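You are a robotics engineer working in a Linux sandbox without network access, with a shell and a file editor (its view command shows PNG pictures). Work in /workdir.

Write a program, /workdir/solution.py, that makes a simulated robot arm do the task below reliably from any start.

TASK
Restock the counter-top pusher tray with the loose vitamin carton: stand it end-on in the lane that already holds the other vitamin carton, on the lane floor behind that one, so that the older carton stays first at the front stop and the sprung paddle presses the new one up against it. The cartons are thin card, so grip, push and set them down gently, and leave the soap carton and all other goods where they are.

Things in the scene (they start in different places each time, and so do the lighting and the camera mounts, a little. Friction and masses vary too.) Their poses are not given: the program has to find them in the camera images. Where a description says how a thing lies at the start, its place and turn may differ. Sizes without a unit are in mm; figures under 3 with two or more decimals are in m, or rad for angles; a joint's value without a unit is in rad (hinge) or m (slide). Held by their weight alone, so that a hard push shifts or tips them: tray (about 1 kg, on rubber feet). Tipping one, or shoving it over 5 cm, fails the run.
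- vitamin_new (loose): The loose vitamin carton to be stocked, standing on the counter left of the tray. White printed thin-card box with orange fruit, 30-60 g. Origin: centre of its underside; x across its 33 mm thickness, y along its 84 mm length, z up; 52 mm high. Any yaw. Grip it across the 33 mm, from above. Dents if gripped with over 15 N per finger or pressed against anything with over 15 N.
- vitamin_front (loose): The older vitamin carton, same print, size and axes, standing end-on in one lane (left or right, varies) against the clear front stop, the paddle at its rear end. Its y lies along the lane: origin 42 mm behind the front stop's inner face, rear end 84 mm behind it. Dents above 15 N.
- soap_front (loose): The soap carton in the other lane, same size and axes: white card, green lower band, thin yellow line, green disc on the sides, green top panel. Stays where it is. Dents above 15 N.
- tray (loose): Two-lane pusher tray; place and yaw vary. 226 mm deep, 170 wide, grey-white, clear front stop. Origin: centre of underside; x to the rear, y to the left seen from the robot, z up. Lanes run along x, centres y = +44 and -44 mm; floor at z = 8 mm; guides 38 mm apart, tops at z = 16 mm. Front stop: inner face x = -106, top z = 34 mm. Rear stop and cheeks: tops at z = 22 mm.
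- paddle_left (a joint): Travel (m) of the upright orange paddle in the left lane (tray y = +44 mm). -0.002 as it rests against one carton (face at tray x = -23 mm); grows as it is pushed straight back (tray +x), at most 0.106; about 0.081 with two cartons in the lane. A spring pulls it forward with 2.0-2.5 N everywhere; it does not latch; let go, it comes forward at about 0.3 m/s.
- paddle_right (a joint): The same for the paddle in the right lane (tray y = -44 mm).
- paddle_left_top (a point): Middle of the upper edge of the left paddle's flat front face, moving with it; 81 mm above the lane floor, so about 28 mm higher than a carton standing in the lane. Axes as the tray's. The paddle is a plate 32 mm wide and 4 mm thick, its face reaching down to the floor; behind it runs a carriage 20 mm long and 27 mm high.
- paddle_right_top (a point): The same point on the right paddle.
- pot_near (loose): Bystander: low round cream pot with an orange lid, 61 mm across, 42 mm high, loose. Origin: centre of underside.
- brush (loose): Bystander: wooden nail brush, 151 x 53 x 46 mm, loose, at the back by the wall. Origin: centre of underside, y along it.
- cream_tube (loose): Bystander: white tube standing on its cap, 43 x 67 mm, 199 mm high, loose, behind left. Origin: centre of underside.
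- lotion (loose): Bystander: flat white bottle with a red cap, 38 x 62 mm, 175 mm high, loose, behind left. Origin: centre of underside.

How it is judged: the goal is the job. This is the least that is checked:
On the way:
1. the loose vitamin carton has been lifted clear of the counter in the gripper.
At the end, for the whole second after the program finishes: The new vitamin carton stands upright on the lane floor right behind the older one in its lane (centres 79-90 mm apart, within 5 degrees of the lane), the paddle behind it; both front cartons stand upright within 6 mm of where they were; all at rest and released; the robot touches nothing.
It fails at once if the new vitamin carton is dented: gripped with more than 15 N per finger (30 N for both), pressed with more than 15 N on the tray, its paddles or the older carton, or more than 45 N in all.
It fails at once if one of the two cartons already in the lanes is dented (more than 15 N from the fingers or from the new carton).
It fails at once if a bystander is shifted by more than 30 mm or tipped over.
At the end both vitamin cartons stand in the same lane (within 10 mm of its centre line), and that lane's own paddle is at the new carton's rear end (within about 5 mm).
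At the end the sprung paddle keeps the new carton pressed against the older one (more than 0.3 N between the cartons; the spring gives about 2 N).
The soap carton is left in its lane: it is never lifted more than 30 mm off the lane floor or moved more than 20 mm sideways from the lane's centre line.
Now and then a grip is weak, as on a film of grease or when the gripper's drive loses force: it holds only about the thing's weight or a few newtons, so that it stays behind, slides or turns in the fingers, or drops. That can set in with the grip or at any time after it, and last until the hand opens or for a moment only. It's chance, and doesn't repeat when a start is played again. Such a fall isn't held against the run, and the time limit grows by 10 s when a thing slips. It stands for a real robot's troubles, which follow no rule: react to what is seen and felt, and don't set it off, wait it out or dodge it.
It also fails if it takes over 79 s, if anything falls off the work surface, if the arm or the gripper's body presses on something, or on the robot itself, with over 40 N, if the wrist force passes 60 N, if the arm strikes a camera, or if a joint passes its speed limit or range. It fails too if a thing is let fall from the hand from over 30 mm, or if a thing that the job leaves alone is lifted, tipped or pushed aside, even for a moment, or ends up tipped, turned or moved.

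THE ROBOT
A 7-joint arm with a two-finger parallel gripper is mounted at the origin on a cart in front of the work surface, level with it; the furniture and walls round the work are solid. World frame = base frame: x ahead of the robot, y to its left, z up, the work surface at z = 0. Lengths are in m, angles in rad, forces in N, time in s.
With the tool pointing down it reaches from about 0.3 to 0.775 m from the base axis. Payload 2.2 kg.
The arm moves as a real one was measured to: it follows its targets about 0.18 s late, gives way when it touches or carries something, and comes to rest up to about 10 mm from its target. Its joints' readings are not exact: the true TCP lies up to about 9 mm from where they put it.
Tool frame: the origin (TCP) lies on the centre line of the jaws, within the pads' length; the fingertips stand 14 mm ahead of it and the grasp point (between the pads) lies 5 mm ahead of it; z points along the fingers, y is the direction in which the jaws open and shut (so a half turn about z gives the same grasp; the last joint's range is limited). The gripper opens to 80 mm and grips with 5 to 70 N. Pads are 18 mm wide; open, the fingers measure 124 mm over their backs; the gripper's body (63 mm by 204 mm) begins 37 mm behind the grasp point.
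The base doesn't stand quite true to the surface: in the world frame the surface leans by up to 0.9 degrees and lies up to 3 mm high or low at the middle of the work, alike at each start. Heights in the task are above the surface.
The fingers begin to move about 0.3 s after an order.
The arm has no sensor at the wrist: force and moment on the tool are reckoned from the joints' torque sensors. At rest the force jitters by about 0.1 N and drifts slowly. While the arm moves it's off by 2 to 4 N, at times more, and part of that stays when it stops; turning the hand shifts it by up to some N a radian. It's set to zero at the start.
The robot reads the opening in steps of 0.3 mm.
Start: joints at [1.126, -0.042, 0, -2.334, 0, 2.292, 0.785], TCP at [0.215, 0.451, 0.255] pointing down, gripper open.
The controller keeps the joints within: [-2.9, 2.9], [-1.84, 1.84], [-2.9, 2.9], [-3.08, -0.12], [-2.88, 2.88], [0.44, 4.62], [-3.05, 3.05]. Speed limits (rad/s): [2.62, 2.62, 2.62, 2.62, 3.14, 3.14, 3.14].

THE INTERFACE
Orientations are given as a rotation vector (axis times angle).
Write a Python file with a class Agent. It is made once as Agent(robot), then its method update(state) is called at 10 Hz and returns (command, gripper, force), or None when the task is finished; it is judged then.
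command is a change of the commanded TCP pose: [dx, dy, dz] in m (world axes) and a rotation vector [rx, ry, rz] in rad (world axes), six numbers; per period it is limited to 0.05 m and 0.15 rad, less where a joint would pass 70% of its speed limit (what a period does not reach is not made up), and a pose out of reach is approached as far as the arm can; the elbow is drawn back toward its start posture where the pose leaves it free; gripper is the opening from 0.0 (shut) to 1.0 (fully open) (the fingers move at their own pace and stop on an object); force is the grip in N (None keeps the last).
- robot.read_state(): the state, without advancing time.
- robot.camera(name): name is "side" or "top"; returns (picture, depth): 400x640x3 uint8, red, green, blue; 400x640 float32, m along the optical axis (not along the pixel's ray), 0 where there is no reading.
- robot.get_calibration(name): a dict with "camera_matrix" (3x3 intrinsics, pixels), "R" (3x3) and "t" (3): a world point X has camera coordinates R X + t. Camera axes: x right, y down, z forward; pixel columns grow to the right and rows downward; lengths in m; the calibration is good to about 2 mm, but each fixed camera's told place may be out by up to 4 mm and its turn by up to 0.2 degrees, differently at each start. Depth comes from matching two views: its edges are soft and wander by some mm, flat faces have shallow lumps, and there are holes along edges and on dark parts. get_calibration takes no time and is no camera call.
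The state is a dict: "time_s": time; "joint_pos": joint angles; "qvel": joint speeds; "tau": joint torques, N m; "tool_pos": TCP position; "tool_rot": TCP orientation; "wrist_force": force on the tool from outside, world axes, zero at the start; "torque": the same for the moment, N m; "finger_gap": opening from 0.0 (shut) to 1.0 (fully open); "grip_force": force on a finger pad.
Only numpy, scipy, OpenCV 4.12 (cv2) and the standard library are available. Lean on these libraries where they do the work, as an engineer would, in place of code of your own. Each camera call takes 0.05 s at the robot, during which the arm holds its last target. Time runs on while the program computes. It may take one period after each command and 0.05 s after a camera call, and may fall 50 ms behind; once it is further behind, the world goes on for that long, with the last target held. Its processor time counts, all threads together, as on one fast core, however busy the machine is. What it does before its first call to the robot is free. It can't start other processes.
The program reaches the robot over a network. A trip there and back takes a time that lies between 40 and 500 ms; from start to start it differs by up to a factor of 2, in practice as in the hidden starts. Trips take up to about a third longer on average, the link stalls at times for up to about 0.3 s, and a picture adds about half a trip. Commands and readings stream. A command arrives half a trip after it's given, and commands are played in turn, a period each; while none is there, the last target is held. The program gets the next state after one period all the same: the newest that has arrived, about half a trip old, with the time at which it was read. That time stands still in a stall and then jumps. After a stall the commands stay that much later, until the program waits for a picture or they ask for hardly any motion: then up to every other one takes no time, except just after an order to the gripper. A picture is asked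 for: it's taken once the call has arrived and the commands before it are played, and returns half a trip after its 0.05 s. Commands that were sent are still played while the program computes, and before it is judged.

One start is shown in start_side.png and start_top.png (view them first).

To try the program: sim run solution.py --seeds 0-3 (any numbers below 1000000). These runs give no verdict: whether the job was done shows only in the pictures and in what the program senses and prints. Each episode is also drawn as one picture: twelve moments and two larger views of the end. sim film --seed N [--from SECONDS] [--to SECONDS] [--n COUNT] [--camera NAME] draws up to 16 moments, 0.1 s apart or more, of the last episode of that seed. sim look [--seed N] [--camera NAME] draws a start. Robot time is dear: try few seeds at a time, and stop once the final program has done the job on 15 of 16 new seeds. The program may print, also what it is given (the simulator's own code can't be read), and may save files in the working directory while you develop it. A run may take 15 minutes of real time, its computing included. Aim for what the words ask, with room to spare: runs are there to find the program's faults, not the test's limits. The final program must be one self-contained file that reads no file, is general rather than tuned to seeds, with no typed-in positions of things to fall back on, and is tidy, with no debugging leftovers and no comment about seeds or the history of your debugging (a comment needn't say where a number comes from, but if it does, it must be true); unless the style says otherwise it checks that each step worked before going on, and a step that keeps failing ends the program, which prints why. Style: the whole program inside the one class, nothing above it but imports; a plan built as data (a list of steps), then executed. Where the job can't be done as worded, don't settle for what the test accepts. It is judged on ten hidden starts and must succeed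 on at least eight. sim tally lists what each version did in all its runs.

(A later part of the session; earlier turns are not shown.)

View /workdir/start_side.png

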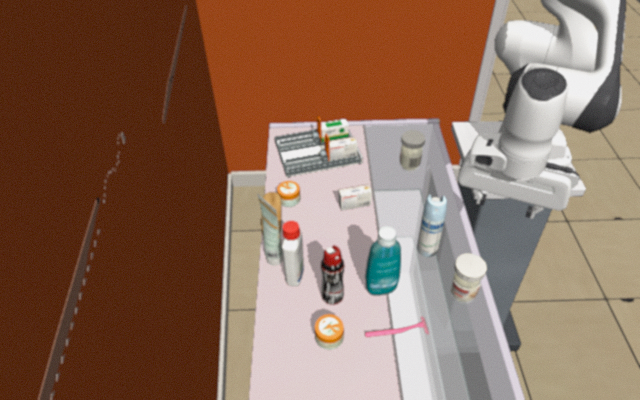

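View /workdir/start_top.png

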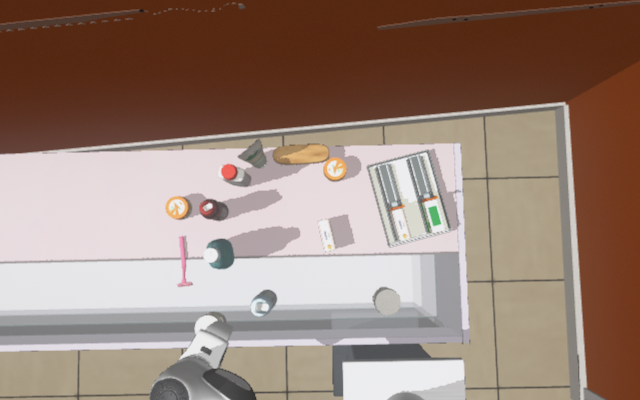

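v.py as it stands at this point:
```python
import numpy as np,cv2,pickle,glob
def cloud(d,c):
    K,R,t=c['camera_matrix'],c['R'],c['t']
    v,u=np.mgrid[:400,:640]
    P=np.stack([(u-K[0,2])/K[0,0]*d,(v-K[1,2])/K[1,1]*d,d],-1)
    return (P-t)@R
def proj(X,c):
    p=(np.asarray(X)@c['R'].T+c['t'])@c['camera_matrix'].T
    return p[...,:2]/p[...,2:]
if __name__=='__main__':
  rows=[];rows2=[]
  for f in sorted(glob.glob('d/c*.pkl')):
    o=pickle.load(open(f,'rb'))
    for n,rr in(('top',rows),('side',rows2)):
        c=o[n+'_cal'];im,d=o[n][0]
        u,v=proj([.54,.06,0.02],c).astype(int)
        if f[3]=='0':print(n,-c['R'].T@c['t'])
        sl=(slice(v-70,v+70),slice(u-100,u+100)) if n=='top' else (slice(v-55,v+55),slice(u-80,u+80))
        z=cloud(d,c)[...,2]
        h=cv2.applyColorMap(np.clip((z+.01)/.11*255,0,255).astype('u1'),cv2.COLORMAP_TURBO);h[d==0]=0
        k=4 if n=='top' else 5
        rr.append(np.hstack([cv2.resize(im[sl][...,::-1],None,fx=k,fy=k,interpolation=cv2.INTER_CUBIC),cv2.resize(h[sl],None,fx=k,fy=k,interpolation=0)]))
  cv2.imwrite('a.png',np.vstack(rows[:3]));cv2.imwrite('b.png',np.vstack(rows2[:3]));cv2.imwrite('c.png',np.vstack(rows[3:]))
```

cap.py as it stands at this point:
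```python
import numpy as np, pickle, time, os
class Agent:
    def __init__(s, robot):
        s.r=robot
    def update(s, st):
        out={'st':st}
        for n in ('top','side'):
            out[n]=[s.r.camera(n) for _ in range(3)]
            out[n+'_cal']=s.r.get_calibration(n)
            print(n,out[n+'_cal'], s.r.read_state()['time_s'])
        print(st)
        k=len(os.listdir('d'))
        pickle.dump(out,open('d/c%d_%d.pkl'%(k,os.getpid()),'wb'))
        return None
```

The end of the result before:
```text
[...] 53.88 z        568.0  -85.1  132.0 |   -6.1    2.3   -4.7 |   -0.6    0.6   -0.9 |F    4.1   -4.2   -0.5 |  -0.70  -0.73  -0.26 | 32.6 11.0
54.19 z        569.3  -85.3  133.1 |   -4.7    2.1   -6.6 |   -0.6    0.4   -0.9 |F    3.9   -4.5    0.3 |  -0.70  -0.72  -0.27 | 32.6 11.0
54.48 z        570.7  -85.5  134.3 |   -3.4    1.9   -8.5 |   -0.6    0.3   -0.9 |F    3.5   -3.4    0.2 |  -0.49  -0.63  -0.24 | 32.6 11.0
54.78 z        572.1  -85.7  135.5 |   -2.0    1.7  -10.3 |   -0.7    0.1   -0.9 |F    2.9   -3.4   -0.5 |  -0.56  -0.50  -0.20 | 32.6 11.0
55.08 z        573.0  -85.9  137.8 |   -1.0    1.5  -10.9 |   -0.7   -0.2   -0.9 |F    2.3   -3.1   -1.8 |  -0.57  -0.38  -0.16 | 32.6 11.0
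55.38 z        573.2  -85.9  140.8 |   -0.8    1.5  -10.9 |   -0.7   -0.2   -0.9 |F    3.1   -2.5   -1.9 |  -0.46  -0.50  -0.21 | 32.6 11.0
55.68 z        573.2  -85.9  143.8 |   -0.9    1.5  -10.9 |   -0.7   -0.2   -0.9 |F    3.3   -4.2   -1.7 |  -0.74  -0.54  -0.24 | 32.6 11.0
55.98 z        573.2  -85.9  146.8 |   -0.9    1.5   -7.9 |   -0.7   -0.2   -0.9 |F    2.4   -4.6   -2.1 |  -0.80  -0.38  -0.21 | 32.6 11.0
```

```bash
cd /workdir; cat > sh.py <<'E'
from v import *
import sys
o=pickle.load(open(sys.argv[1],'rb'))
idx=[int(i) for i in sys.argv[2].split(',')] if len(sys.argv)>2 else range(len(o['pics']))
T=[]
for i in idx:
    p=o['pics'][i];X=p['st']['tool_pos'];r=[]
    for n in('top','side'):
        c=o['cal'][n];u,v=proj(X,c)
        M=np.array([[5,0,225-5*u],[0,5,225-5*v]],float)
        w=cv2.warpAffine(p[n][0][...,::-1].copy(),M,(450,450),flags=cv2.INTER_CUBIC) if n in p else np.zeros((450,450,3),'u1');cv2.circle(w,(225,225),2,(255,0,0));cv2.putText(w,str(i),(5,20),0,.7,(255,0,0),2);r.append(w)
    T.append(np.hstack(r))
if len(T)%2:T.append(T[0]*0)
cv2.imwrite('a.png',np.vstack([np.hstack(T[i:i+2]) for i in range(0,len(T),2)]))
E
python3 sh.py d/e1.pkl 1,2,3,4,5,6,7,8
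```

View /workdir/a.png

View /workdir/pics/film_7_0.png

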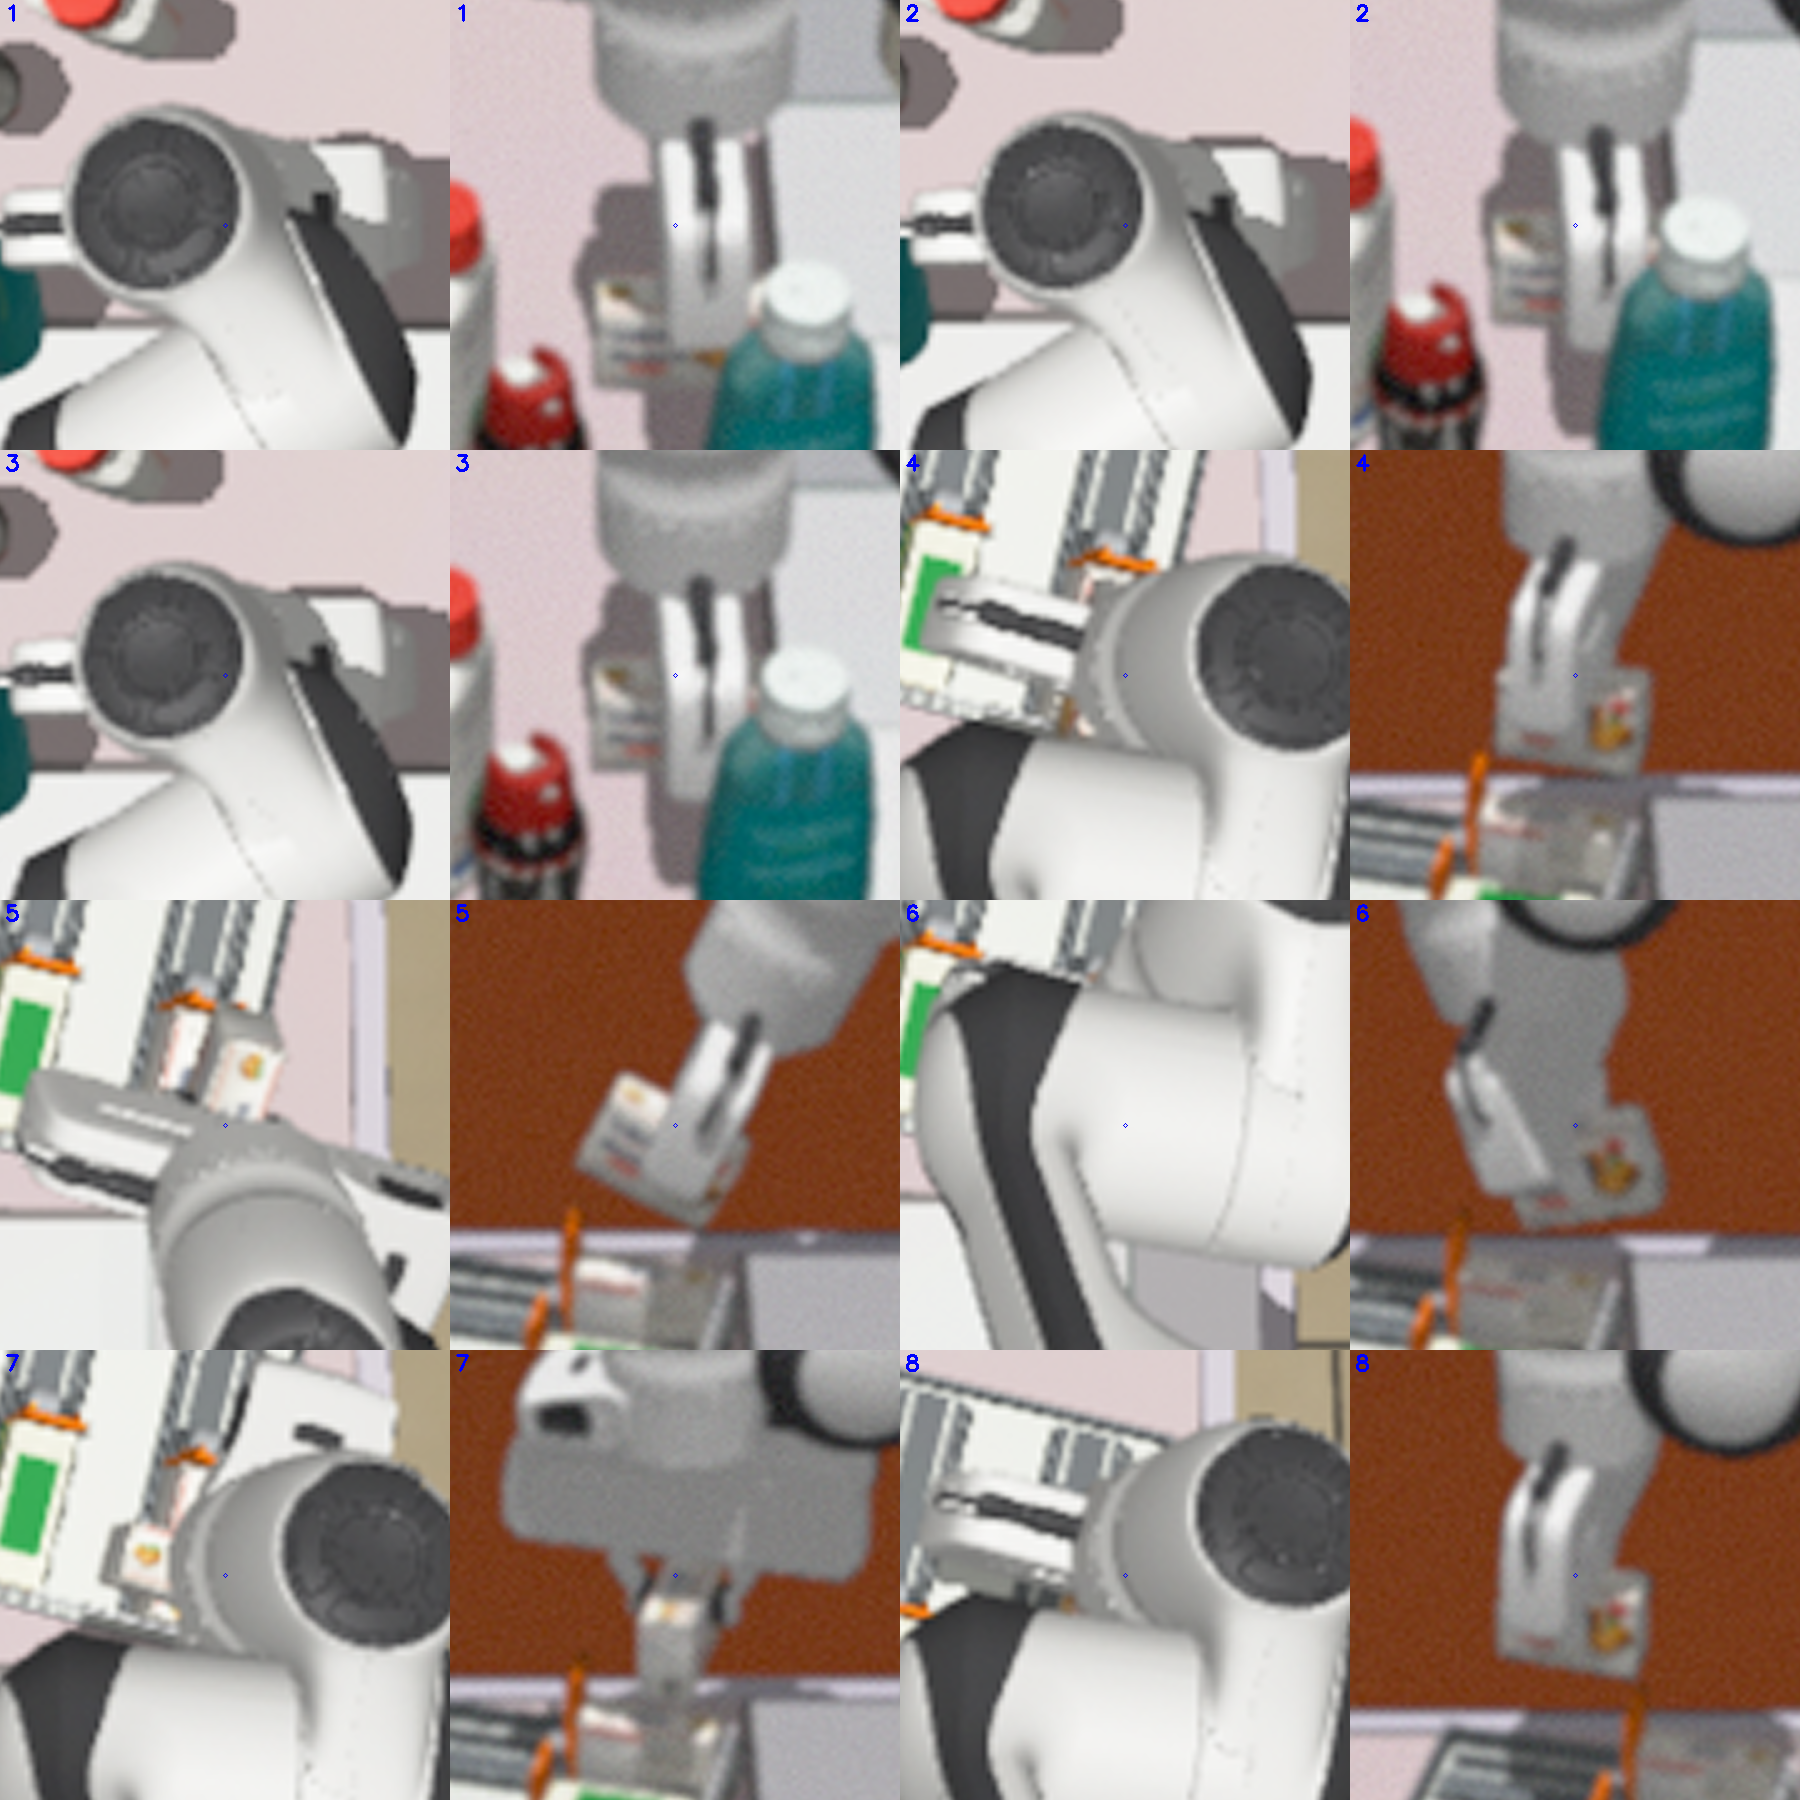

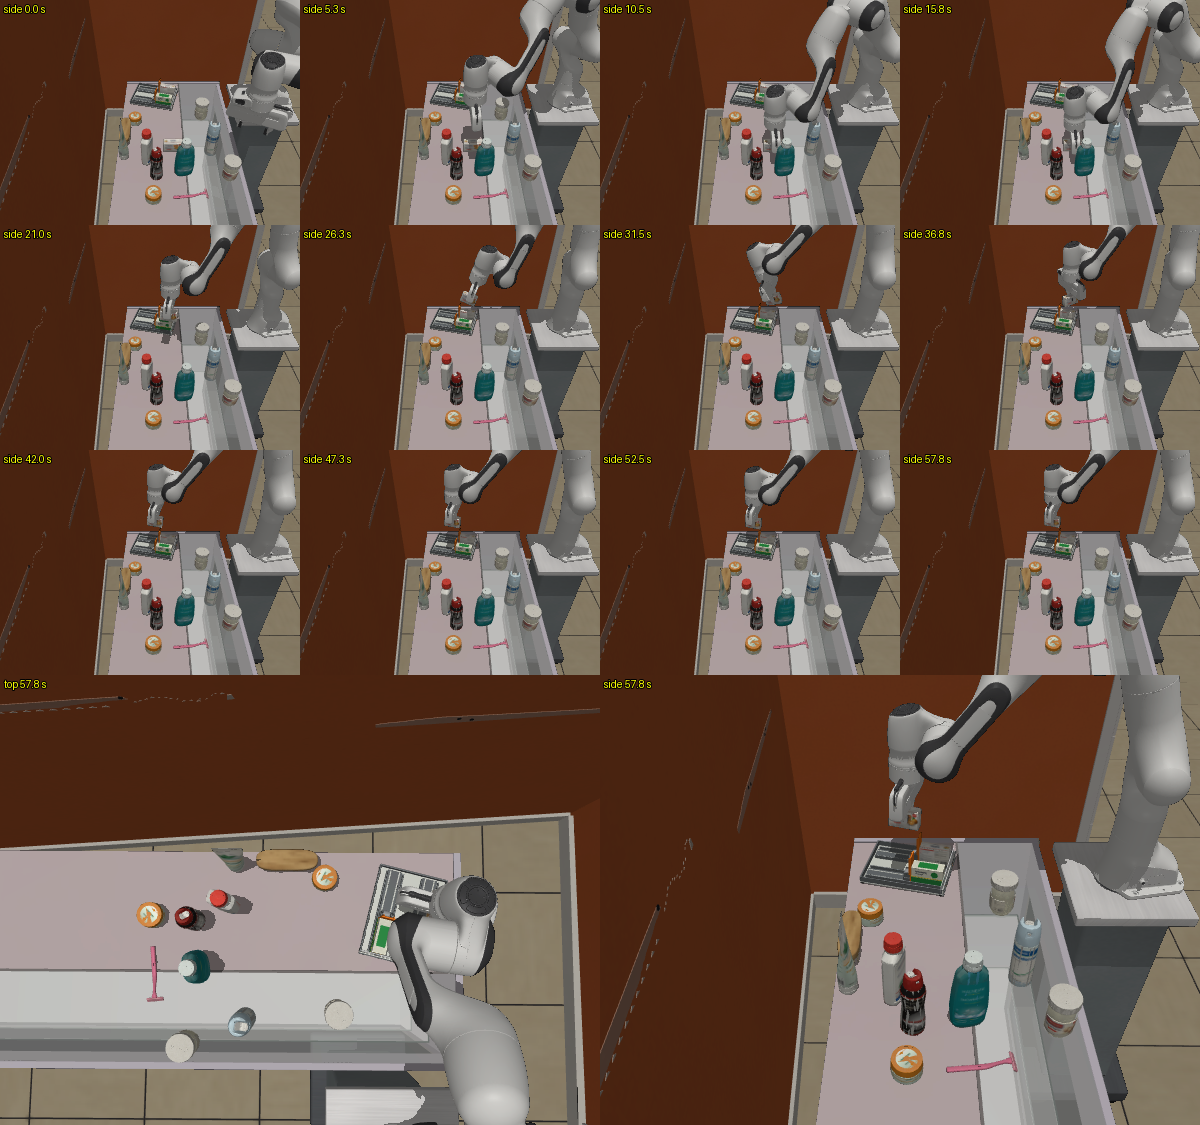

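```bash
cd /workdir; sed -i 's/for _ in range(3)/for _ in range(2 if n=="top" else 1)/; /print/d; s#d/c%d_#d/c9%02d_#' cap.py; sim run cap.py --seeds 6-25 | grep -c ran
cat > v3.py <<'E'
from v import *
T=[]
for f in sorted(glob.glob('d/c9*.pkl')):
    o=pickle.load(open(f,'rb'));c=o['top_cal']
    X,Y=np.meshgrid(np.arange(.76,.3,-.0018),np.arange(.6,-.22,-.0018),indexing='ij')
    uv=proj(np.dstack([X,Y,X*0+.04]),c).astype('f4');T.append(cv2.remap(o['top'][0][0],uv[...,0],uv[...,1],2)[...,::-1])
cv2.imwrite('a.png',np.vstack([np.hstack(T[i:i+4]) for i in range(0,20,4)]))
E
python3 v3.py
```

View /workdir/a.png

```text
20
```

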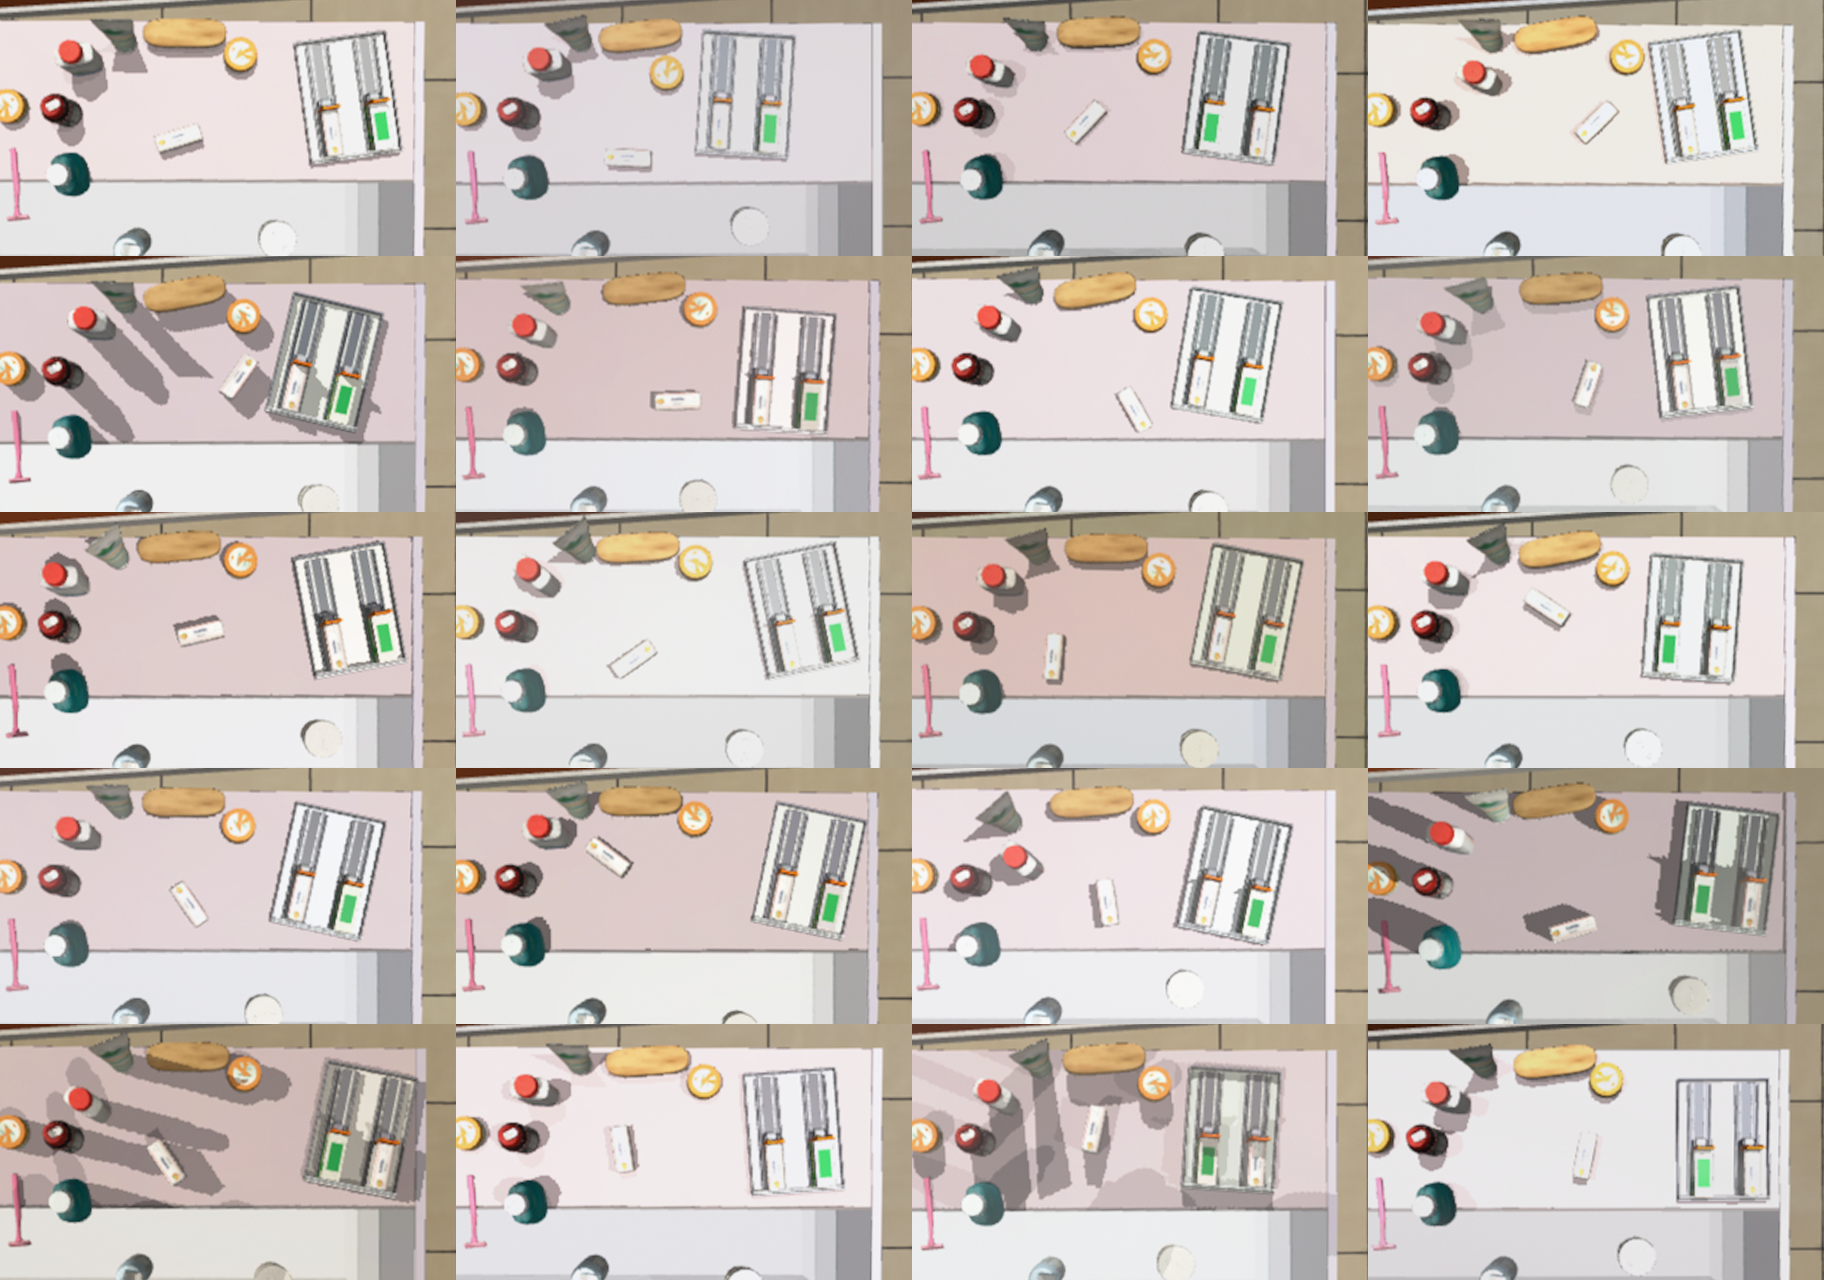

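```bash
cd /workdir; cat > per.py <<'E'
import itertools
import cv2
import numpy as np
from scipy import ndimage
from scipy.spatial.transform import Rotation


class Agent:
    LENGTH, THICK, HEIGHT = 0.084, 0.033, 0.052
    LANE_Y, FLOOR_Z = 0.044, 0.008
    PADDLE_X, PADDLE_Z = -0.023, 0.089

    # ------------------------------------------------------------ geometry

    @staticmethod
    def turn(yaw):
        """Matrix of a turn about the vertical."""
        return Rotation.from_euler("z", yaw).as_matrix()

    def project(self, name, points):
        """Pixels (column, row) of world points."""
        cal = self.cameras[name]
        p = (points @ cal["R"].T + cal["t"]) @ cal["camera_matrix"].T
        return p[..., :2] / p[..., 2:]

    def sample(self, name, image, points):
        """Values of a one-channel image at world points."""
        uv = self.project(name, points)
        return ndimage.map_coordinates(image, [uv[..., 1], uv[..., 0]], order=1)

    def rays(self, name):
        """A camera's place, and each pixel's ray per unit of depth."""
        cal = self.cameras[name]
        v, u = np.mgrid[:400, :640]
        pixels = np.dstack([u, v, np.ones_like(u)])
        return -cal["R"].T @ cal["t"], pixels @ (np.linalg.inv(cal["camera_matrix"]).T @ cal["R"])

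    def at_height(self, z, mask):
        """Where the top camera's rays through masked pixels meet a height."""
        eye, rays = self.views["top"]
        return eye + rays[mask] * (z - eye[2]) / rays[mask][:, 2:]

    # ---------------------------------------------------------- perception

    def look(self):
        """Top picture, and its points with z as height above the counter."""
        picture, depth = self.robot.camera("top")
        valid = (depth > 0).astype(np.float32)
        weight = cv2.blur(valid, (3, 3))
        depth = cv2.blur(depth, (3, 3)) / np.maximum(weight, 1e-3)
        eye, rays = self.views["top"]
        points = eye + rays * depth[..., None]
        near = (np.abs(points[..., 2]) < 0.025) & (np.hypot(points[..., 0], points[..., 1]) < 0.8)
        counter = points[near & (points[..., 0] > 0.3)][::5]
        design = np.c_[counter[:, :2], np.ones(len(counter))]
        plane = np.array([0, 0, np.median(counter[:, 2])])
        for band in (0.008, 0.005, 0.004):
            inliers = np.abs(design @ plane - counter[:, 2]) < band
            plane = np.linalg.lstsq(design[inliers], counter[inliers, 2], rcond=None)[0]
        points[..., 2] -= points[..., :2] @ plane[:2] + plane[2]
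        points[weight < 0.1] = (0, 0, -1)
        return picture.astype(np.float32), points

    def blobs(self, mask, z, least, most):
        """Centres, taken at a height, of the top picture's patches of a given pixel count."""
        count, labels, stats, _ = cv2.connectedComponentsWithStats(mask.astype(np.uint8))
        return [self.at_height(z, labels == i).mean(0) for i in range(1, count)
                if least <= stats[i, cv2.CC_STAT_AREA] <= most]

    @staticmethod
    def orange(picture):
        red, green, blue = np.moveaxis(picture, -1, 0)
        return (red - blue > 0.5 * red) & (red - green > 0.2 * red) & (red > 85)

    def find_paddles(self, picture):
        return self.blobs(self.orange(picture), self.PADDLE_Z - 0.009, 10, 80)

    def find_tray(self, picture):
        """Tray origin, yaw and the vitamin lane's y, from the paddles and the soap's green top."""
        red, green, blue = np.moveaxis(picture, -1, 0)
        panels = self.blobs((green > 1.3 * red) & (green > 1.25 * blue) & (green > 60),
                            self.FLOOR_Z + self.HEIGHT, 70, 260)
        fits = []
        for (left, right), soap in itertools.product(
                itertools.permutations(self.find_paddles(picture), 2), panels):
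            across = left - right
            yaw = np.arctan2(-across[0], across[1])
            origin = (left + right) / 2 * [1, 1, 0] - self.turn(yaw)[:, 0] * (self.PADDLE_X + 0.002)
            x, y, _ = (soap - origin) @ self.turn(yaw)
            misfit = np.linalg.norm([np.linalg.norm(across) - 2 * self.LANE_Y,
                                     x - self.PADDLE_X + self.LENGTH / 2, abs(y) - self.LANE_Y])
            fits.append((misfit, origin, yaw, -np.sign(y) * self.LANE_Y))
        if not fits or min(fit[0] for fit in fits) > 0.015:
            return None
        _, origin, yaw, lane = min(fits, key=lambda fit: fit[0])

        # Each lane floor shows two bright lines beside a grey strip: align to them.
        grey = np.log(picture.mean(2) + 10)
        lines = np.array([[(x, centre + side * y, self.FLOOR_Z) for x in np.arange(0.015, 0.1, 0.003)
                           for centre in (self.LANE_Y, -self.LANE_Y) for side in (1, -1)]
                          for y in (0.0115, 0.0065, 0.0165)])
        pivot = np.array([self.PADDLE_X, 0, 0])
        anchor = origin + self.turn(yaw) @ pivot
        shifts = np.outer(np.arange(-0.004, 0.0041, 0.0004), self.turn(yaw)[:, 1])
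        yaws = yaw + np.radians(np.arange(-4, 4.1, 0.2))
        contrast = np.array([
            self.sample("top", grey, anchor + shifts[:, None, None] + (lines - pivot) @ self.turn(a).T)
            .mean(2) @ [2, -1, -1] for a in yaws])
        i, j = np.unravel_index(contrast.argmax(), contrast.shape)
        self.dbg=(np.degrees(yaws[i]-yaw),j*.4-4,contrast.max(),min(f[0] for f in fits)*1e3)
        return anchor + shifts[j] - self.turn(yaws[i]) @ pivot, yaws[i], lane

    def find_box(self, picture, points, allowed, length, width, top):
        """Best white level rectangle at a height among the allowed pixels: score, centre, yaw."""
        cell = 0.002
        x, y = np.meshgrid(np.arange(0.3, 0.78, cell), np.arange(-0.35, 0.6, cell), indexing="ij")
        grid = np.dstack([x, y, np.full_like(x, top)])
        height = points[..., 2]
        level = (np.abs(height - top) < 0.014) & allowed & (picture[..., 2] > 0.7 * picture[..., 0])
        level, raised = (self.sample("top", m.astype(np.float32), grid) for m in (level, height > top - 0.014))
        offsets = np.moveaxis(np.mgrid[-28:29, -28:29], 0, -1) * cell
        best = (-np.inf,)
        for yaw in np.radians(np.arange(-90, 90, 6)):
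            outside = (np.abs(offsets @ self.turn(yaw)[:2, :2]) - (length / 2, width / 2)).max(2)
            inner, ring = outside < -0.001, (outside > 0.001) & (outside < 0.009)
            score = cv2.filter2D(level, -1, inner / inner.sum()) - cv2.filter2D(raised, -1, ring / ring.sum())
            if score.max() > best[0]:
                best = (score.max(), grid.reshape(-1, 3)[score.argmax()], yaw)
        return best

    def refine_box(self, picture, centre, yaw):
        """Fit the outline of a standing carton's bright top to the picture."""
        bright = np.log(picture.mean(2) + 10)
        edges = [((t * self.LENGTH, s * self.THICK / 2, 0), (0, s, 0))
                 for s in (1, -1) for t in np.linspace(-0.45, 0.45, 14)]
        edges += [((s * self.LENGTH / 2, t * self.THICK, 0), (s, 0, 0))
                  for s in (1, -1) for t in np.linspace(-0.35, 0.35, 6)]
        outline, normals = np.moveaxis(np.array(edges), 1, 0)
        probes = np.array([outline - 0.002 * normals, outline + 0.002 * normals])
        steps = np.arange(-0.006, 0.0061, 0.001)
        centres = centre + np.array([(a, b, 0) for a in steps for b in steps])
        yaws = yaw + np.radians(np.arange(-12, 12.1, 1.5))
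        values = np.array([self.sample("top", bright, centres[:, None, None] + probes @ self.turn(a).T) for a in yaws])
        contrast = np.tanh((values[:, :, 0] - values[:, :, 1]) / 0.15).mean(2)
        i, j = np.unravel_index(contrast.argmax(), contrast.shape)
        return centres[j], yaws[i]
E
cat > tp.py <<'E'
import glob,pickle,time,numpy as np,cv2
from per import Agent
np.set_printoptions(precision=1,suppress=True)
T=[]
for f in sorted(glob.glob('d/c*.pkl')):
    o=pickle.load(open(f,'rb'))
    class R:
        def camera(s,n):return o[n][0]
    a=Agent();a.robot=R();a.cameras={n:o[n+'_cal'] for n in('top','side')};a.views={n:a.rays(n) for n in a.cameras}
    t=time.process_time();im,P=a.look();tr=a.find_tray(im)
    if tr is None: print(f,'NO TRAY');continue
    O,yaw,lane=tr;L=(P-O)@a.turn(yaw);al=(abs(L[...,0])>.12)|(abs(L[...,1])>.09)
    s,c,y=a.find_box(im,P,al,.084,.033,.052);c2,y2=a.refine_box(im,c,y);t=time.process_time()-t
    Q=(P.reshape(-1,3)-c2*[1,1,0])@a.turn(y2);own=(abs(Q[:,0])<.055)&(abs(Q[:,1])<.03)
    s2=a.find_box(im,P,al&~own.reshape(400,640),.084,.033,.052)[0]
    pad=np.array([O+a.turn(yaw)@[-.021,yy,.089] for yy in(.06,.028)]);Q=np.vstack([Q[~own],(pad-c2*[1,1,0])@a.turn(y2)])
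    cl=lambda hx,hy,z:np.linalg.norm(np.maximum(abs(Q[Q[:,2]>z,:2])-[hx,hy],0),axis=1).min()*1e3
    print(f[2:7],O[:2]*1e3,'%.1f'%np.degrees(yaw),lane,np.array(a.dbg),'| %.2f (%.2f)'%(s,s2),c2[:2]*1e3,(c2-c)[:2]*1e3,'%.0f'%np.degrees(y2-y),'body %.0f fing %.0f t %.2f'%(cl(.0315,.102,.068),cl(.012,.055,.022),t))
    r=[]
    for C,Y,z,rects in((c2,y2,0,[(0,0,.042,.0165)]),(O+a.turn(yaw)@[.03,lane,0],yaw,.008,[(0,0,.052,.0115)])):
        X,Yy=np.meshgrid(np.arange(.07,-.07,-.0005),np.arange(.033,-.033,-.0005),indexing='ij');uv=a.project('top',C+np.dstack([X,Yy,X*0+z])@a.turn(Y).T).astype('f4')
        w=cv2.remap(o['top'][0][0],uv[...,0],uv[...,1],2)[...,::-1].copy()
        for _,_,hx,hy in rects:cv2.rectangle(w,(int(66-hy*2e3),int(140-hx*2e3)),(int(66+hy*2e3),int(140+hx*2e3)),(255,0,0))
        r.append(w)
    T.append(np.hstack(r))
T+=[T[0]*0]*(28-len(T));cv2.imwrite('a.png',np.vstack([np.hstack(T[i:i+7]) for i in range(0,28,7)]))
E
OMP_NUM_THREADS=1 python3 tp.py
```

View /workdir/a.png

```text
c0_86 [563.5 -42.7] 1.6 -0.044 [-0.6 -4.   0.4  5.8] | 0.68 (0.48) [605. 243.] [5. 3.] -3 body 38 fing 46 t 1.09
c1_86 [568.3 -41.6] 9.2 0.044 [ 0.  -2.8  0.8  4.4] | 0.78 (0.33) [477. 248.] [-5.  0.] -3 body 60 fing 108 t 0.53
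c2_86 [578.2  21.3] 12.6 -0.044 [-0.2 -2.4  0.6  4.8] | 0.76 (0.27) [575. 314.] [3. 4.] -3 body 20 fing 37 t 0.69
c3_86 [569.3 -28.4] -13.8 -0.044 [ 0.8 -2.4  0.7  5.4] | 0.77 (0.30) [481. 339.] [-3. -1.] 3 body 3 fing 53 t 0.58
c4_90 [581.3 -41.9] -9.1 0.044 [-0.2 -2.   0.5  2.1] | 0.74 (0.39) [510. 294.] [2. 4.] -1 body 62 fing 109 t 0.58
c5_90 [585.6  30.7] -6.2 0.044 [ 0.  -0.8  0.4  0.6] | 0.83 (0.39) [601. 319.] [ 3. -3.] -3 body 7 fing 14 t 0.58
c907_ [590.4 -29.8] 7.6 0.044 [-0.4 -4.   0.4  5.6] | 0.71 (0.42) [515. 282.] [3. 6.] 3 body 81 fing 104 t 0.63
c908_ [595.2  78.2] -3.5 0.044 [0.  1.6 0.3 2.9] | 0.85 (0.40) [480. 293.] [ 6. -1.] -3 body 37 fing 76 t 0.44
c909_ [588.5  12.9] -7.9 -0.044 [ 0.  -0.4  0.5  2. ] | 0.81 (0.29) [542. 294.] [2. 6.] -2 body 43 fing 92 t 0.49
c910_ [591.7  -7.2] 8.4 0.044 [-0.2 -3.6  0.3  2.9] | 0.59 (0.42) [542. 195.] [6. 3.] 3 body 68 fing 83 t 0.45
c911_ [574.5  13.1] -13.4 0.044 [ 0.2 -1.6  0.9  3. ] | 0.73 (0.46) [547. 174.] [3. 2.] 2 body 41 fing 31 t 0.51
c912_ [557.5   3.5] -4.6 0.044 [ 0.4 -1.2  0.6  2.6] | 0.72 (0.30) [495. 202.] [-5.  0.] 1 body 32 fing 79 t 0.53
c913_ [587.3  30.5] -9.5 0.044 [ 0.  -0.4  0.5  1.6] | 0.68 (0.43) [492. 200.] [ 6. -6.] -7 body 13 fing 37 t 0.52
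c914_ [592.8   0. ] 6.6 0.044 [ 0.  -0.4  0.6  1.6] | 0.77 (0.33) [530. 202.] [ 0. -6.] 4 body 55 fing 93 t 0.47
c915_ [588.8 -32.3] 10.2 0.044 [-0.4 -4.   0.7  4.2] | 0.74 (0.19) [545. 236.] [ 3. -2.] 1 body 94 fing 64 t 0.48
c916_ [588.7 -27. ] 11.9 0.044 [ 0.2 -0.8  0.3  1.9] | 0.77 (0.35) [500. 283.] [4. 5.] -2 body 74 fing 122 t 0.54
c917_ [586.   -6.3] -10.8 0.044 [0.  0.8 0.5 1.2] | 0.75 (0.26) [500. 348.] [0. 4.] 10 body 5 fing 53 t 0.63
c918_ [574.1  12.7] -4.5 -0.044 [ 0.2 -2.   0.4  4. ] | 0.69 (0.38) [594. 278.] [6. 0.] -4 body 83 fing 24 t 0.53
c919_ [579.    6.2] -12.5 0.044 [0.  0.  0.6 2.1] | 0.76 (0.30) [515. 253.] [ 1. -5.] 0 body 86 fing 84 t 0.58
c920_ [580.1 -39.8] -11.8 0.044 [ 0.4 -2.   0.5  4. ] | 0.66 (0.29) [598. 328.] [0. 6.] 2 body 45 fing 30 t 0.51
c921_ [571.7  14.9] -11.8 0.044 [0.2 0.  0.6 1.6] | 0.68 (0.32) [522. 252.] [6. 4.] 7 body 36 fing 73 t 0.52
c922_ [583.2 -48.8] -7.1 -0.044 [-0.4  1.2  0.8  0.6] | 0.70 (0.36) [472. 232.] [2. 4.] 3 body 100 fing 131 t 0.50
c923_ [575.2 -54.2] -11.0 -0.044 [ 0.6 -3.2  0.5  4.2] | 0.86 (0.32) [512. 302.] [2. 2.] 4 body 40 fing 91 t 0.50
c924_ [570.8 -10.9] 4.4 0.044 [ 0.2 -4.   0.5  5.3] | 0.85 (0.34) [538. 302.] [6. 2.] -3 body 48 fing 97 t 0.50
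c925_ [575.4  23.1] -3.9 -0.044 [-0.2  0.   0.6  2.1] | 0.78 (0.34) [572. 273.] [ 6. -1.] 2 body 38 fing 64 t 0.60
c926_ [557.2 -44. ] -0.2 -0.044 [-0.8 -1.6  0.3  4.4] | 0.76 (0.37) [526. 214.] [6. 4.] -4 body 92 fing 99 t 0.62
```

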